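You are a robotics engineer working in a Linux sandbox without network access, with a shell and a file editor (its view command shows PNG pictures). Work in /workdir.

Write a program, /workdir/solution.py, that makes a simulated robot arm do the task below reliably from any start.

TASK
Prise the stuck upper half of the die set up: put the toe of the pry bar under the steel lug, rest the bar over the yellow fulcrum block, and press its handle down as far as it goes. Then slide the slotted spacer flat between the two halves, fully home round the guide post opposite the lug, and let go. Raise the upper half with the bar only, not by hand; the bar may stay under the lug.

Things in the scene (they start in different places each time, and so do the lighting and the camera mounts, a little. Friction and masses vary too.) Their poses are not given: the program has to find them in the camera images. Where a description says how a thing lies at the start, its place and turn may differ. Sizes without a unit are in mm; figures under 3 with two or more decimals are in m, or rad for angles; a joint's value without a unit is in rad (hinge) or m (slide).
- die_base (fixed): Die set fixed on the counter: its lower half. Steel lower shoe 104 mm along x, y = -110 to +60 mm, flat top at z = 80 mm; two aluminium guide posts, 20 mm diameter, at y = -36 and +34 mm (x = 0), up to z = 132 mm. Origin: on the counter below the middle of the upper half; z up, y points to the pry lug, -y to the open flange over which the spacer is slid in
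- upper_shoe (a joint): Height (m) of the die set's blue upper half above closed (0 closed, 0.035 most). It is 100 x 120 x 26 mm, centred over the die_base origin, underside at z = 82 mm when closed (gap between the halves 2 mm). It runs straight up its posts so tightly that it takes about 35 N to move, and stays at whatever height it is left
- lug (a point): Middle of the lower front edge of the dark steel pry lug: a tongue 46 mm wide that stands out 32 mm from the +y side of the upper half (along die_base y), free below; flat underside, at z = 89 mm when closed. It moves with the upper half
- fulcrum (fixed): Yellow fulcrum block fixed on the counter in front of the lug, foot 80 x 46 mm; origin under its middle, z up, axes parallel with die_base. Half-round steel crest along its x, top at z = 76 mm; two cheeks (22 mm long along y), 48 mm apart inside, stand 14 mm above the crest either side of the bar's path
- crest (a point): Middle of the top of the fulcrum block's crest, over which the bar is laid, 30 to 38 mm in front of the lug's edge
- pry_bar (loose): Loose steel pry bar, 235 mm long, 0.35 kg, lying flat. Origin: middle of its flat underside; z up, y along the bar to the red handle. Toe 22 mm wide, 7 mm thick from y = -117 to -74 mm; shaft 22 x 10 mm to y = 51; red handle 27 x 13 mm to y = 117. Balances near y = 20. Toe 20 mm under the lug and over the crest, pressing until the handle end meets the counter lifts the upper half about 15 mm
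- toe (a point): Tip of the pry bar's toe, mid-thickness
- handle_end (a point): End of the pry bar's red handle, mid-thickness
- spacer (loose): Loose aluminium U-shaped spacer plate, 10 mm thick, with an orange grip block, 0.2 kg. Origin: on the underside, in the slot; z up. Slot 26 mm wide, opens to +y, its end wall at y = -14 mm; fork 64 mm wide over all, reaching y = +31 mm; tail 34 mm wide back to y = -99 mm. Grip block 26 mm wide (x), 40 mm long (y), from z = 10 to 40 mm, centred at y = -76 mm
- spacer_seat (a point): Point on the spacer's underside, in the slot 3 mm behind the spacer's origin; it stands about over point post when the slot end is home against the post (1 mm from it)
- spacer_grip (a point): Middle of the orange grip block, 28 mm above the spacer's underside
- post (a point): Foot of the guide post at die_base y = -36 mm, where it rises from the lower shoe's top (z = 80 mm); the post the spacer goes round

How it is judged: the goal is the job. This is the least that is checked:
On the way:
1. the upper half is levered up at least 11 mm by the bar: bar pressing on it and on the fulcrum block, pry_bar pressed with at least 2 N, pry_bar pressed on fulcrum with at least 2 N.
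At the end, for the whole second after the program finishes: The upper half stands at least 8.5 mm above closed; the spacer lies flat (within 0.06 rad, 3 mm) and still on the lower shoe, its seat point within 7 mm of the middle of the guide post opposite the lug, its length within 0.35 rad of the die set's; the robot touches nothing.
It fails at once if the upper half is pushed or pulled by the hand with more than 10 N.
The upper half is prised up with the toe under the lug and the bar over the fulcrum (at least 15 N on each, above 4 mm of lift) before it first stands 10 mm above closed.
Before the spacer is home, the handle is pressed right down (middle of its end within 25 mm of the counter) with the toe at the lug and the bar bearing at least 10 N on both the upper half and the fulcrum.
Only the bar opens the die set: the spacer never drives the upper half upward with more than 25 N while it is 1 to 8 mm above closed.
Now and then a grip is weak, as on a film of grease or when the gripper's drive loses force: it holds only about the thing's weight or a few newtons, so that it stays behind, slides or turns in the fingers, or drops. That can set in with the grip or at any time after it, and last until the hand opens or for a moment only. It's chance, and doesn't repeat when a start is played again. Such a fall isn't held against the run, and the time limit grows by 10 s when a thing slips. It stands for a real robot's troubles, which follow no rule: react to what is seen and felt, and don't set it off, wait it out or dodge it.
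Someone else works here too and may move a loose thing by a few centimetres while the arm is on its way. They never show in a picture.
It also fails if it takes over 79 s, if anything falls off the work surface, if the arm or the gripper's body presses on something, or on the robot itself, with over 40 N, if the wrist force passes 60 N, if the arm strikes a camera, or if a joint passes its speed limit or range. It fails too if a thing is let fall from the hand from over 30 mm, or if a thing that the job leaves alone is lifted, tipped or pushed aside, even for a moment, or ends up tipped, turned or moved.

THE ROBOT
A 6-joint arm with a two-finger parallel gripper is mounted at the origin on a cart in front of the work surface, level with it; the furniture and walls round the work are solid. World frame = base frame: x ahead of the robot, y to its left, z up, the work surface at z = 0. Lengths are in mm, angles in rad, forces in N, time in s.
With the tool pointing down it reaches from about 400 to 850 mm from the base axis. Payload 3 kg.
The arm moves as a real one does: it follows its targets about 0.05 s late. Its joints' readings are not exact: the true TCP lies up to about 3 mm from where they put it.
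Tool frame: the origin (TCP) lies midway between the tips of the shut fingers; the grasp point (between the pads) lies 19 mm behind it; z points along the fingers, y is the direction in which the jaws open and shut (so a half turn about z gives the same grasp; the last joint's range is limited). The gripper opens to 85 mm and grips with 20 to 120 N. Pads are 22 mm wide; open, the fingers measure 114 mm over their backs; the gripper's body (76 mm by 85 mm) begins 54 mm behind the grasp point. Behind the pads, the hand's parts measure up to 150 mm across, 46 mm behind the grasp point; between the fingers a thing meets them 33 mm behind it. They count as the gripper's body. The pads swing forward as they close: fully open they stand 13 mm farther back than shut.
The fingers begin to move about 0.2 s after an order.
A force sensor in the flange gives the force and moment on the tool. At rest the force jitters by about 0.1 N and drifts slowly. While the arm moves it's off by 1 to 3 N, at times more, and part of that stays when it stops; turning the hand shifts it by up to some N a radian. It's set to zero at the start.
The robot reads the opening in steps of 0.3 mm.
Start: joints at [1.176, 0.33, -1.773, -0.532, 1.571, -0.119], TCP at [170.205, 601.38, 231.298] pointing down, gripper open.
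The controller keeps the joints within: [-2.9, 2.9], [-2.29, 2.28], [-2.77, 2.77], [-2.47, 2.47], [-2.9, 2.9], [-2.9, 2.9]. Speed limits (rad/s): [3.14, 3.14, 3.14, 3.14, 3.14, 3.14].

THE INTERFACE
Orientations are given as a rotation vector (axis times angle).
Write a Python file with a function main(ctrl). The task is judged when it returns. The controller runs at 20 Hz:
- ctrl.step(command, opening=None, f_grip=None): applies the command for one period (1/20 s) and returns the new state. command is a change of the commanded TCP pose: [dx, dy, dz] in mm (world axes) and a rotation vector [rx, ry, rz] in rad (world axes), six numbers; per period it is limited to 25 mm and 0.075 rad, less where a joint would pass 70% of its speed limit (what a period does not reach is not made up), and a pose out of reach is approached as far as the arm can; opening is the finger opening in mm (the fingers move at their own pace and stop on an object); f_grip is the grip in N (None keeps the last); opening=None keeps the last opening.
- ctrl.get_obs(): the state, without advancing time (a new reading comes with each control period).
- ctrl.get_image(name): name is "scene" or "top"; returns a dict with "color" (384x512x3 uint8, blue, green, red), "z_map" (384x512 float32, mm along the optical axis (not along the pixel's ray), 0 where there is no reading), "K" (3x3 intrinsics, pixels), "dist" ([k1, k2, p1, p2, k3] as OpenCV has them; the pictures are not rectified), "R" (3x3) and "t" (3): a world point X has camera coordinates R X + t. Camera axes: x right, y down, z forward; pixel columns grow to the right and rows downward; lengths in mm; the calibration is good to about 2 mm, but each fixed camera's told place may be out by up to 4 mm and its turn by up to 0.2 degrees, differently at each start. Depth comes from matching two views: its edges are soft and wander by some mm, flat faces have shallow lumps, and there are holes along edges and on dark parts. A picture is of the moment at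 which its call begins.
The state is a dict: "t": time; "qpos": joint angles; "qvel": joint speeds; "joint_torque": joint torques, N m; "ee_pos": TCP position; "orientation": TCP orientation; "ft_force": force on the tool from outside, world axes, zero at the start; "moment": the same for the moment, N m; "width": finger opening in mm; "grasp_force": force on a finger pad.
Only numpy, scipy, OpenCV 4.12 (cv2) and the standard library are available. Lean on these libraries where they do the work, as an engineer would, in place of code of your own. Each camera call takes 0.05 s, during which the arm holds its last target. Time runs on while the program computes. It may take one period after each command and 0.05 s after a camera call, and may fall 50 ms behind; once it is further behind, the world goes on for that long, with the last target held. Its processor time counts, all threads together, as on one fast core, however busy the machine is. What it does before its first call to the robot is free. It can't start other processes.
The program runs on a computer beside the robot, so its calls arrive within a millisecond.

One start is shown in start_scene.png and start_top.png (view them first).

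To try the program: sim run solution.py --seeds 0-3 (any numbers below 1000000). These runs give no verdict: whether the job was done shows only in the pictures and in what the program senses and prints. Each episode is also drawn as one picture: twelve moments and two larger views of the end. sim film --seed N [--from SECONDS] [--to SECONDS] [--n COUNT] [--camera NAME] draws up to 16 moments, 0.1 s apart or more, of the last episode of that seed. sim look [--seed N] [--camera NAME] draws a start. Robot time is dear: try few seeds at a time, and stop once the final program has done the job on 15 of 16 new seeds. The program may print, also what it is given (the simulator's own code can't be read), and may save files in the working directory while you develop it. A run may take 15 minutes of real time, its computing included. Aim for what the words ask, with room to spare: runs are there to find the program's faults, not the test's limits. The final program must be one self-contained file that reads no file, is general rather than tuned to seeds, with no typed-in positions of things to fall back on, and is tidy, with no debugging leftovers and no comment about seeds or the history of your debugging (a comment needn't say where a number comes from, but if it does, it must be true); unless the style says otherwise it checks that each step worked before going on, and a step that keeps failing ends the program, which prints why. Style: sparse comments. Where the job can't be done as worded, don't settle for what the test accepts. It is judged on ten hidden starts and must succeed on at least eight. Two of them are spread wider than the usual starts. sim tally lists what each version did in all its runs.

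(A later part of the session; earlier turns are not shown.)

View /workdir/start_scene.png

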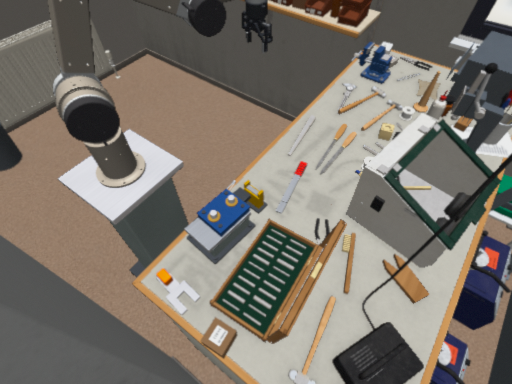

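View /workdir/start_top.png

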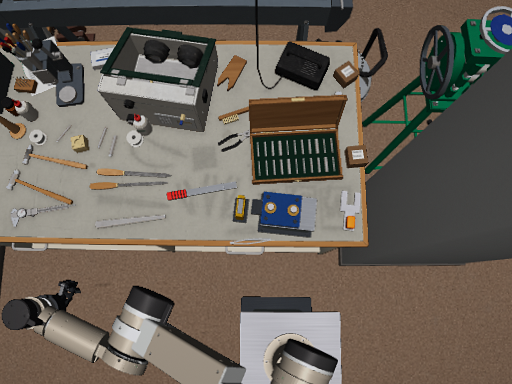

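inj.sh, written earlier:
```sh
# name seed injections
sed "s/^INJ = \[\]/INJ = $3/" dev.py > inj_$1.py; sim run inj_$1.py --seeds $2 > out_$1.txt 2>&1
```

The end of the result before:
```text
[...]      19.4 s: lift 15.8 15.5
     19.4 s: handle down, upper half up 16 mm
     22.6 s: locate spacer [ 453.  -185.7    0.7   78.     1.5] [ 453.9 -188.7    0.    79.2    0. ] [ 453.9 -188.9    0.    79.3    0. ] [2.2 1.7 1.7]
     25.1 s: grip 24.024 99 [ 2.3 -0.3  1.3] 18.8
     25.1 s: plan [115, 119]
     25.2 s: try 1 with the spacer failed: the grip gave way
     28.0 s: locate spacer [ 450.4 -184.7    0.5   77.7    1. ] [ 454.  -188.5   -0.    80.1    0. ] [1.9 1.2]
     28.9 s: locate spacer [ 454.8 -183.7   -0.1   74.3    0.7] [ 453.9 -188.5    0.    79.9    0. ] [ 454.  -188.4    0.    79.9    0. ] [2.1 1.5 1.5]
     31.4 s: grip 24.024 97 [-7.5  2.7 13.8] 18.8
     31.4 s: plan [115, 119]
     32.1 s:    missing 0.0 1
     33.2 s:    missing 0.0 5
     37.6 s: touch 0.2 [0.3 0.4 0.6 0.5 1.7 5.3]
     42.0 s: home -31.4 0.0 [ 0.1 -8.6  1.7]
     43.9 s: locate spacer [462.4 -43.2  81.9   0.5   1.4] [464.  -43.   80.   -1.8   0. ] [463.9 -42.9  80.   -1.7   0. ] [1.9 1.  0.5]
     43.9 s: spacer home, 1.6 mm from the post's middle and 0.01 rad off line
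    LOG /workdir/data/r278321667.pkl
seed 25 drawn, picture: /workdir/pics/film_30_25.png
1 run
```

```bash
cd /workdir; sh inj.sh a 26 "[(2,'t>7 and z<104 and y>YY',26.6,99,2),(3,'t>7 and z<104 and y>YY',26.6,99,2)]" & sleep 0; wait 2>/dev/null; true; grep -v held out_a.txt | cut -c1-150 | head -30; sed -n '/^class Job/,$p' solution.py; awk 'length>120' solution.py
```

```text
seed 26: stopped at 33.34 s: the program stopped with an error, or used up its computing time (33.34 s, 0.74 s of it while the program computed)
  peaks (forces smoothed over 0.04 s; joint_speed as a share of its limit): {'wrist_N': 35.22, 'joint_speed': 0.39}
  printed:
    Traceback (most recent call last):
      File "/workdir/inj_a.py", line 1066, in main
        _main(P())
        ~~~~~^^^^^
      File "/workdir/inj_a.py", line 1034, in main
        Job(ctrl).run()
        ~~~~~~~~~~~~~^^
      File "/workdir/inj_a.py", line 1023, in run
        step()
        ~~~~^^
      File "/workdir/inj_a.py", line 992, in insert
        lay = self.pick(SPACER)
      File "/workdir/inj_a.py", line 753, in pick
        self.close_on(grasp, self.opening_for(shape, grasp), HANDLING[shape].width, grasp[2] < 4)
        ~~~~~~~~~~~~~^^^^^^^^^^^^^^^^^^^^^^^^^^^^^^^^^^^^^^^^^^^^^^^^^^^^^^^^^^^^^^^^^^^^^^^^^^^^
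      File "/workdir/inj_a.py", line 699, in close_on
        arm.creep(grasp, 20, arm.meets(4))
        ~~~~~~~~~^^^^^^^^^^^^^^^^^^^^^^^^^
      File "/workdir/inj_a.py", line 502, in creep
        self.step(between(start, goal, i / count))
        ~~~~~~~~~^^^^^^^^^^^^^^^^^^^^^^^^^^^^^^^^^
      File "/workdir/inj_a.py", line 457, in step
        self.state = self.ctrl.step(np.r_[pose[:3] - self.target[:3], turn.as_rotvec()], **gripper)
                     ~~~~~~~~~~~~~~^^^^^^^^^^^^^^^^^^^^^^^^^^^^^^^^^^^^^^^^^^^^^^^^^^^^^^^^^^^^^^^^
      File "/workdir/inj_a.py", line 1052, in step
        if inj[0] == J['n'] and inj not in J['done'] and J['t'] > J['t0'] + .6 and eval(inj[1], dict(z=log['s'][-1]['ee_pos'][2], y=log['s'][-1]['ee_p
                                                                                   ~~~~^^^^^^^^^^^^^^^^^^^^^^^^^^^^^^^^^^^^^^^^^^^^^^^^^^^^^^^^^^^^^^^
class Job:
    def __init__(self, ctrl):
        self.ctrl, self.arm = ctrl, Arm(ctrl)
        self.cameras = {name: Camera(ctrl.get_image(name)) for name in CAMERAS}
        views = self.look()
        for view in views:
            level(view)
        self.die, fulcrum = find_die(views)
        self.to_die = np.linalg.inv(self.die)
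        self.crest = apply(self.to_die @ fulcrum, (0, 0, CREST_TOP))
        self.crest[1] = np.clip(self.crest[1], LUG_EDGE + 30, LUG_EDGE + 38)
        self.lift = 0.0
        self.seen = {shape: self.locate(shape, views) for shape in (BAR, SPACER)}
        self.terrain = Terrain(views[-1], self.seen)
        self.in_hand = None
        # Tool poses that lead back to where the held thing can be put down; empty while it is supported.
        self.trail = []

    def say(self, *text):
        print(f"{self.arm.state['t']:5.1f} s:", *text)

    # -- seeing

    def look(self, shape=None):
        screens = self.arm.screens()
        if shape is SPACER:
            screens.append(apply(self.die @ frame((0, 0, self.lift)), UPPER.vertices))
        return [View(camera, [self.ctrl.get_image(name) for _ in range(2)], screens)
                for name, camera in self.cameras.items()]

    def locate(self, shape, views, guess=None, trust=0.0):
        """Pose of a thing that lies loose, flat or leaning; `trust` favours the fit from the guess."""
        brass = [(apply(self.die, (0, y, UPPER_TOP + self.lift)), 25) for y in (POST_Y, 34)]
        yellow = [(apply(self.die, self.crest), 45)]
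        found = search(shape, views, brass + yellow if shape is SPACER else ())
        poses = [found]
        for rough in [found] + ([] if guess is None else [guess]):
            yaw, pitch, _ = angles(rough)
            heights = apply(rough, shape.vertices[shape.vertices[:, 2] == 0])[:, 2]
            floors = [z for z in (0, SHOE_TOP) if np.abs(heights - z).max() < 9]
            if floors:
                poses.append(fit(shape, frame((*rough[:2, 3], floors[0]), yaw), views, "xyw"))
            else:
                poses.append(fit(shape, frame(rough[:3, 3], yaw, pitch), views, "xyzwp"))
        # The outline fits are finer than the search, so they win unless plainly worse.
        scores = [score(shape, views, pose) + (pose is found) for pose in poses]
        scores[-1] -= trust
        pose = poses[np.argmin(scores)]
        if min(scores) > 3.8:
            raise Failed(f"cannot make out how the {shape.name} lies")
        return pose

    def held(self):
        return self.arm.tool @ self.in_hand

    def check_held(self, shape):
        """See that the thing sits in the hand as thought, and refine just where."""
        views, expected = self.look(shape), self.held()
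        found = search_near(shape, views, expected, (9, 30, 14, 0.03, 0.35))
        along = (np.linalg.inv(expected) @ found)[1, 3]
        poses = [fit(shape, expected @ frame((0, y, 0)), views, "xyw") for y in ((0, along) if abs(along) > 10 else (0,))]
        errors = [score(shape, views, pose) + 0.7 * i for i, pose in enumerate(poses)]
        pose, error = poses[np.argmin(errors)], min(errors)
        sag = np.abs((apply(found, shape.skin) - apply(expected, shape.skin))[:, 2]).max()
        behind = np.concatenate([view.probe(apply(pose, shape.skin), shape)[0] for view in views])
        visible = np.isfinite(behind).sum()
        missing = (behind > 14).sum() / (visible + 5)
        if missing > 0.25 or (sag > 9 and error > max(3, score(shape, views, found) + 1.7)):
            raise Failed(f"the {shape.name} has shifted in the fingers")
        if visible >= 12:
            self.in_hand = np.linalg.inv(self.arm.tool) @ pose

    # -- handling

    def hand_for(self, pose):
        """Tool pose that puts the held thing at a pose in the die's frame."""
        return tool_pose(self.die @ pose @ np.linalg.inv(self.in_hand), self.arm.target[3])

    def grasp_for(self, shape, pose):
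        """Tool pose on the thing, from which the wrist can turn it in line with the die."""
        yaw, pitch, _ = angles(pose)
        turn = wrap(angles(self.die)[0] - yaw)
        point, tilt = apply(pose, HANDLING[shape].point), np.clip(pitch, -0.5, 0.5)
        goal = apply(self.die, (0, 260 if shape is BAR else -140, 0))

        def effort(grasp):
            reach = max(abs(wrist_angle(grasp)), abs(wrist_angle(np.r_[goal, grasp[3] + turn])))
            return max(reach, WRIST_RANGE), abs(grasp[3] - self.arm.target[3])

        grasp = min((np.r_[point, yaw + (k + 0.5) * np.pi, tilt if k % 2 else -tilt] for k in range(-4, 4)),
                    key=effort)
        while abs(grasp[4]) > 0.1:
            wrist = apply(tool_frame(grasp), [(x, y, -320) for x in range(-70, 71, 7) for y in (-40, 0, 40)])
            if (self.terrain.under(wrist) < wrist[:, 2] - 50).all():
                break
            grasp[4] *= 0.85
        return grasp

    def travel(self, goal):
        """Go empty-handed, over everything on the way."""
        arm = self.arm
        ring = 45 * np.array([(np.cos(a), np.sin(a)) for a in np.arange(0, 6.2, 0.5)] + [(0, 0)])
        way = np.linspace(arm.target[:2], goal[:2], 30)[:, None] + ring
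        safe = min(self.terrain.under(way).max(), 140) + 25
        if arm.target[2] < safe:
            arm.move(at_height(arm.target, safe))
        arm.move(at_height(goal, max(safe, goal[2])), speed=400)
        if goal[2] < safe:
            arm.move(goal)
        arm.settle()

    def beside(self, grasp, up, aside):
        """Upright pose above a grasp, out of the scene camera's line of sight."""
        away = grasp[:2] - self.cameras["scene"].place[:2]
        pose = np.r_[grasp[:2] + aside * away / np.linalg.norm(away), grasp[2] + up, grasp[3], 0]
        pose[:2] *= max(1, NEAREST / np.hypot(*pose[:2]))
        fingers = apply(tool_frame(pose), [(x, y, 0) for x in (-15, 15) for y in (-45, -20, 20, 45)])
        return at_height(pose, max(pose[2], min(self.terrain.under(fingers).max(), 140) + 20))

    def cramped(self, grasp, opening):
        """Whether the knuckles would come near something."""
        knuckles = apply(tool_frame(grasp), [(x, side * (opening / 2 + 38), -42) for x in (-14, 14) for side in (-1, 1)])
        return (self.terrain.under(knuckles) > knuckles[:, 2]).any()

    def opening_for(self, shape, grasp):
        usual = HANDLING[shape].opening
        return usual - 7.0 * self.cramped(grasp, usual)

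    def close_on(self, grasp, opening, width, near_counter=False):
        """Come down along the fingers and grip something of a known width."""
        arm = self.arm
        arm.rest(1, opening=opening)
        arm.move(backed(grasp, 30))
        arm.feel()
        if arm.creep(backed(grasp, 3), 32, arm.meets(4)):
            raise Failed("the fingers met something on their way down")
        if not near_counter:
            arm.creep(grasp, 20, arm.meets(4))
        elif arm.creep(backed(grasp, -11), 13, arm.meets(3)):
            # Leave room for the pads to swing forward.
            arm.move(at_height(grasp, arm.tool[2, 3] + 5.5), limit=40)
        else:
            arm.move(grasp)
        shut = arm.fingers(0)
        # The pads give a little.
        if not -4.5 < shut - width < 2:
            raise Failed(f"the fingers shut to {shut:.0f} mm")
        arm.held_width = shut

    def make_room(self, pose):
        """Shift the spacer away from the die set, by the ends of its block, if the hand needs the room."""
        arm, grasp = self.arm, self.grasp_for(SPACER, pose)
        opening = HANDLING[SPACER].opening
        across = min((np.r_[apply(pose, (0, -76, 20)), grasp[3] + turn, 0] for turn in (-np.pi / 2, np.pi / 2)),
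                     key=lambda p: abs(wrist_angle(p)))
        if pose[2, 3] > 5 or not self.cramped(grasp, opening) or self.cramped(across, 58):
            return pose
        away = np.r_[pose[:2, 0], 0, 0, 0] * np.sign(pose[:2, 0] @ (grasp[:2] - self.die[:2, 3]))
        distance = next((d for d in range(12, 40, 4) if not self.cramped(grasp + (d - 8) * away, opening)), 40)
        self.say(f"shifting the spacer {distance} mm from the die set")
        arm.rest(1, opening=58)
        self.travel(raised(across, 45))
        self.close_on(across, 58, 40)
        arm.move(raised(across, 3))
        arm.move(raised(across + distance * away, 2), speed=60)
        arm.fingers(58)
        arm.move(raised(arm.target, 45), speed=150)
        arm.rest(1, opening=opening)
        return frame(distance * away[:3]) @ pose

    def approach(self, shape, pose):
        """Hover by the thing and look again, for it may have been moved meanwhile."""
        for up, aside in ((70, 40), (110, 60), (110, 60)):
            self.travel(self.beside(self.grasp_for(shape, pose), up, aside))
            before, pose = pose, self.locate(shape, self.look(shape), pose)
            if np.abs(apply(pose, shape.vertices) - apply(before, shape.vertices)).max() < 12:
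                break
            self.say(f"the {shape.name} is not where it was")
        return pose

    def pick(self, shape):
        """Grip the thing; returns how it lay, in the die's frame."""
        arm = self.arm
        arm.rest(1, opening=HANDLING[shape].opening)
        pose = self.seen.pop(shape) if shape in self.seen else self.locate(shape, self.look(shape))
        pose = self.approach(shape, pose)
        if shape is SPACER and (shifted := self.make_room(pose)) is not pose:
            pose = self.approach(shape, shifted)
        grasp = self.grasp_for(shape, pose)
        self.close_on(grasp, self.opening_for(shape, grasp), HANDLING[shape].width, grasp[2] < 4)
        self.in_hand = np.linalg.inv(arm.tool) @ pose
        return self.to_die @ pose

    def carry(self, shape, goal):
        """Bring the held thing to a pose in the die's frame, no higher than need be."""
        arm = self.arm
        start, end = arm.target, self.hand_for(goal)
        if abs(wrist_angle(end)) > 2.85:
            end[3] += 2 * np.pi * np.sign(wrist_angle(end))
        pivot = apply(self.in_hand, HANDLING[shape].pivot)
        thing = apply(self.in_hand, np.r_[shape.skin, shape.vertices] * (1, 1, 0))
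        hand = [(x, y, -55) for x in (-35, 0, 35) for y in (-60, -30, 0, 30, 60)]

        def leg_between(a, b):
            """The leg's end at a safe height, and its cost; passing over clutter costs extra."""
            frames = [tool_frame(at_height(between(a, b, s, pivot), 0)) for s in np.linspace(0, 1, 16)]
            points = np.array([apply(T, np.r_[thing, hand]) for T in frames])
            ground = self.terrain.under(points)
            z = max((ground - points[..., 2]).max() + 16, start[2] + 24)
            return at_height(b, z), z + 200 * (ground[:, :len(thing)] > 8).mean()

        def turned(pose, like):
            new = np.r_[pose[:3], like[3:]]
            new[:2] += (apply(tool_frame(pose), pivot) - apply(tool_frame(new), pivot))[:2]
            return new

        routes = [[start, end], [start, turned(start, end), end], [start, turned(end, start), end]]
        plans = [[leg_between(a, b) for a, b in zip(route, route[1:])] for route in routes]
        plan = [leg for leg, _ in min(plans, key=lambda legs: np.mean([c for _, c in legs]) + 10 * len(legs))]
        self.trail = [start]
        arm.move(raised(start, 24), speed=80)
        arm.rest()
        self.check_held(shape)
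        for leg in plan:
            if leg[2] > arm.target[2]:
                climb = leg[2] - arm.target[2]
                arm.move(raised(arm.target, climb), speed=150)
                if climb > 30:
                    arm.rest()
                    self.check_held(shape)
            self.trail.append(arm.target)
            arm.move(at_height(leg, arm.target[2]), speed=200, pivot=pivot)
        if arm.target[2] < end[2]:
            arm.move(end, speed=150)
        self.trail.append(arm.target)
        arm.settle()
        self.check_held(shape)
        arm.move(self.hand_for(goal), speed=60, limit=10)

    def touch_down(self, shape, height):
        """Feel for a support of known height with the held thing, and hold it just above."""
        arm = self.arm
        arm.feel()
        rises = [0.0]

        def touching():
            rises.append(arm.load[2])
            return rises[-1] > 4 or (min(rises[-2:]) > 1.8 and self.held()[2, 3] < height + 2)

        if not arm.creep(raised(arm.target, height - self.held()[2, 3] - 8), 10, touching):
            raise Failed(f"the {shape.name} found no support")
        error = height - self.held()[2, 3]
        if error < -9:
            raise Failed(f"the {shape.name} hangs low in the fingers")
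        self.in_hand = np.linalg.inv(arm.tool) @ frame((0, 0, error)) @ self.held()
        arm.move(at_height(arm.target, arm.tool[2, 3] + 3))
        arm.rest()
        self.check_held(shape)

    def let_go(self, shape):
        arm = self.arm
        opening = self.opening_for(shape, arm.target)
        if arm.state["width"] < opening - 2:
            arm.fingers(opening)
        self.in_hand, self.trail = None, []
        arm.move(backed(arm.target, 35), speed=120, limit=40)

    def put_down(self, shape):
        """Lay a badly held thing on the counter, here if there is room, else back along the way."""
        arm, handling = self.arm, HANDLING[shape]
        footing = [np.add(handling.pivot, (x, y, 0)) for x in (-28, 28) for y in (-28, 28)]

        def empty():
            return arm.state["width"] < handling.width - 12

        def done():
            return empty() or np.linalg.norm(arm.load) > 10

        goal = None
        while self.trail and not empty():
            if (self.terrain.under(apply(self.held(), np.r_[shape.skin, shape.vertices])).max() < 13
                    and self.terrain.under(apply(self.held(), footing)).min() > -10):
                goal = np.r_[arm.target[:2], handling.point[2], arm.target[3], 0]
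                break
            goal = self.trail.pop()
            arm.move(at_height(goal, max(goal[2], arm.target[2])), speed=120, limit=35,
                     pivot=apply(self.in_hand, handling.pivot))
        if goal is not None:
            arm.feel()
            if arm.target[2] < goal[2] + 18 or not arm.creep(raised(goal, 18), 40, done):
                arm.creep(raised(goal, 2), 16, done)

    def recover(self, shape):
        """Get the hand empty and out of the cameras' way."""
        self.arm.held_width = None
        self.arm.rest(4)
        self.put_down(shape)
        self.let_go(shape)
        self.stand_back()

    def stand_back(self):
        arm = self.arm
        arm.move(np.r_[arm.target[:2], max(arm.target[2], 170), arm.target[3], 0], limit=40)
        arm.move(self.beside(arm.target, 0, 50))
        arm.settle()

    # -- prising

    def bar_at(self, toe_y, above=0.0, pitch=0.0):
        """Pose of the bar over the crest, tipped handle down about it."""
        return frame(self.crest + (0, 0, above), pitch=-pitch) @ frame((0, toe_y - self.crest[1] - TOE_Y, 0))

    def press(self, toe_y, pitch):
        """Swing the handle down about the crest; true if it is felt to meet the counter where it should."""
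        arm = self.arm
        toe_arm = self.crest[1] - toe_y
        floor = np.arcsin(CREST_TOP / (END_Y - TOE_Y - toe_arm))
        bearing = (TOE_PLAY + self.lift) / toe_arm + 0.05
        loads, stop, lost = [0.0], 34.0, 0.0
        # If the fingers slide on, the handle rides up into their linkage.
        while pitch < floor + 0.13 and loads[-1] < stop and lost < 0.07 and np.linalg.norm(arm.load) < 40:
            step = 0.009
            if pitch > floor - 0.03:
                step, stop = 0.003, np.clip(np.median(loads[-20:]) + 7, 25, 34)
            pitch += step
            arm.step(self.hand_for(self.bar_at(toe_y, pitch=pitch)))
            loads.append(arm.load @ -arm.tool[:3, 2])
            if pitch > bearing and loads[-1] < max(11, 0.65 * np.percentile(loads, 90)):
                lost += step
        arm.step(self.hand_for(self.bar_at(toe_y, pitch=pitch - 0.01)))
        return loads[-1] >= stop and abs(pitch - floor) < 0.07

    def set_bar(self):
        """Grip the bar and get it over the crest, toe under the lug; returns the toe's y and the pitch."""
        arm = self.arm
        lay = self.pick(BAR)
        yaw, pitch, _ = angles(lay)
        crest = apply(np.linalg.inv(lay), self.crest)
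        toe_y = self.crest[1] - crest[1] + TOE_Y
        staging = self.bar_at(self.crest[1] + 45, 12)
        if abs(crest[0]) < 18 and TOE_Y < crest[1] < 10 and abs(crest[2]) < 9 and abs(yaw) < 0.5:
            if 19 < LUG_EDGE - toe_y < 29 and abs(crest[0]) < 7 and abs(yaw) < 0.1:
                self.in_hand = np.linalg.inv(arm.tool) @ self.die @ self.bar_at(toe_y, pitch=-pitch)
                return toe_y, -pitch
            arm.move(self.hand_for(self.bar_at(toe_y, 3)), speed=60, pivot=apply(self.in_hand, crest))
            arm.move(self.hand_for(self.bar_at(LUG_EDGE + 10, 3)), speed=60, limit=12)
            self.trail = [self.hand_for(staging)]
            arm.move(raised(arm.target, 6))
        else:
            self.carry(BAR, staging)
            arm.move(self.hand_for(self.bar_at(LUG_EDGE + 10, 10)), speed=80, limit=8)
        self.touch_down(BAR, CREST_TOP)
        toe_y = LUG_EDGE - (23 if self.lift < 10 else 26)
        if arm.creep(self.hand_for(self.bar_at(toe_y, 1)), 30, arm.meets(8)):
            raise Failed("the toe did not go under the lug")
        self.trail = []
        arm.rest(2)
        return toe_y, 0.0

    def prise(self):
        arm = self.arm
        if BAR not in self.seen:
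            self.measure_lift()
        toe_y, pitch = self.set_bar()
        pressed = self.press(toe_y, pitch)
        self.let_go(BAR)
        arm.move(np.r_[arm.target[:2], max(arm.target[2], 130), arm.target[3], 0])
        self.measure_lift()
        if self.lift < LIFT_NEEDED:
            raise Failed(f"the upper half rose only {self.lift:.0f} mm")
        if not pressed:
            self.stand_back()
            end = apply(self.locate(BAR, self.look(), self.die @ self.bar_at(toe_y, pitch=0.45)), (0, END_Y, 6.5))
            if end[2] > 13:
                raise Failed("the handle did not reach the counter")
        self.say(f"handle down, upper half up {self.lift:.0f} mm")

    def measure_lift(self):
        view = self.look()[0]
        blue = [p for p in view.patches(UPPER) if np.linalg.norm(p.mean(0)[:2] - self.die[:2, 3]) < 60]
        if not blue:
            raise Failed("cannot see the upper half")
        by_depth = np.median(blue[0][:, 2]) - UPPER_TOP
        by_outline = fit(UPPER, self.die @ frame((0, 0, by_depth)), [view], "z")[2, 3]
        self.lift = (by_depth + by_outline) / 2
        self.terrain.add(apply(self.die, [(x, y, UPPER_TOP + self.lift)
                                          for x in range(-57, 58, 3) for y in range(-66, 67, 3)]))

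    # -- the spacer

    def slide_home(self):
        """Slide the spacer in until the post stops it, giving way sideways."""
        arm = self.arm
        side, z = 0.0, SHOE_TOP + min(2.5, (self.lift - 9) / 2)
        for _ in range(4):
            arm.move(self.hand_for(frame((side, SPACER_CLEAR, z))), speed=70, limit=15)
            arm.feel()
            y, force = SPACER_CLEAR, np.zeros(3)
            while y < SPACER_HOME + 8 and force[1] > -7 and np.linalg.norm(force) < 20:
                y += 1.4 if SPACER_CLEAR + 20 < y < SPACER_HOME - 5 else 0.6
                arm.step(self.hand_for(frame((side, y, z))))
                force = self.to_die[:3, :3] @ arm.load
                side += np.clip(0.15 * (force[0] - np.clip(force[0], -2, 2)), -0.6, 0.6)
                if y > SPACER_HOME - 20:
                    self.trail = []
            if y > SPACER_HOME - 20:
                arm.move(self.hand_for(frame((side, y - 1.5, SHOE_TOP))), limit=40)
                return
            self.say("the fork met the post")
            side += 3.5 * self.post_side()
        raise Failed("the fork does not go round the post")

    def post_side(self):
        """Which prong (-1 or 1 along the die's x) has met the post, from the moment about the tool's axis."""
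        arm = self.arm
        force, moment = (arm.steady_wrench() - arm.free) @ arm.tool[:3, :3]
        tip = apply(self.in_hand, (0, 31, 5))
        across = (tip[0] * force[1] - 1000 * moment[2]) * force[0]
        return np.sign(across * (arm.tool[:3, 1] @ self.die[:3, 0]))

    def insert(self):
        arm = self.arm
        lay = self.pick(SPACER)
        yaw, pitch, _ = angles(lay)
        entry = frame((0, -110, SHOE_TOP + 9))
        if abs(lay[0, 3]) < 40 and lay[1, 3] > -100 and abs(lay[2, 3] - SHOE_TOP) < 10 and abs(yaw) < 0.8:
            # It already lies on the flange: draw it back clear of the post.
            self.trail = [arm.target]
            arm.move(self.hand_for(frame((*lay[:2, 3], SHOE_TOP + 3), yaw)), speed=40)
            clear = apply(lay, (0, -100 - lay[1, 3], 0))
            arm.move(self.hand_for(frame((*clear[:2], SHOE_TOP + 3), yaw)), speed=70)
            arm.move(self.hand_for(entry), speed=70)
        else:
            self.carry(SPACER, entry)
        self.touch_down(SPACER, SHOE_TOP)
        self.slide_home()
        expected = self.held()
        self.let_go(SPACER)
        arm.move(self.beside(arm.target - 75 * np.r_[self.die[:3, 1], 0, 0], 50, 50))
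        arm.rest()
        pose = self.locate(SPACER, self.look(SPACER), expected, trust=0.5)
        self.seen[SPACER] = pose
        pose = self.to_die @ pose
        miss = np.linalg.norm(apply(pose, (0, -3, 0)) - (0, POST_Y, SHOE_TOP))
        yaw, pitch, _ = angles(pose)
        if miss > 5 or abs(yaw) > 0.2 or abs(pitch) > 0.05:
            raise Failed(f"the spacer lies {miss:.0f} mm from its seat")
        self.say(f"spacer home, {miss:.1f} mm from the post's middle and {yaw:.2f} rad off line")

    def run(self):
        for step, shape in ((self.prise, BAR), (self.insert, SPACER)):
            for attempt in range(1, TRIES + 1):
                try:
                    step()
                    break
                except Failed as reason:
                    self.say(f"try {attempt} with the {shape.name} failed: {reason}")
                    self.recover(shape)
            else:
                raise Failed(f"{TRIES} tries with the {shape.name} failed")


def main(ctrl):
    try:
        Job(ctrl).run()
    except Failed as reason:
        print(f"Stopped: {reason}")
        poses = [fit(shape, expected @ frame((0, y, 0)), views, "xyw") for y in ((0, along) if abs(along) > 10 else (0,))]
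        knuckles = apply(tool_frame(grasp), [(x, side * (opening / 2 + 38), -42) for x in (-14, 14) for side in (-1, 1)])
```

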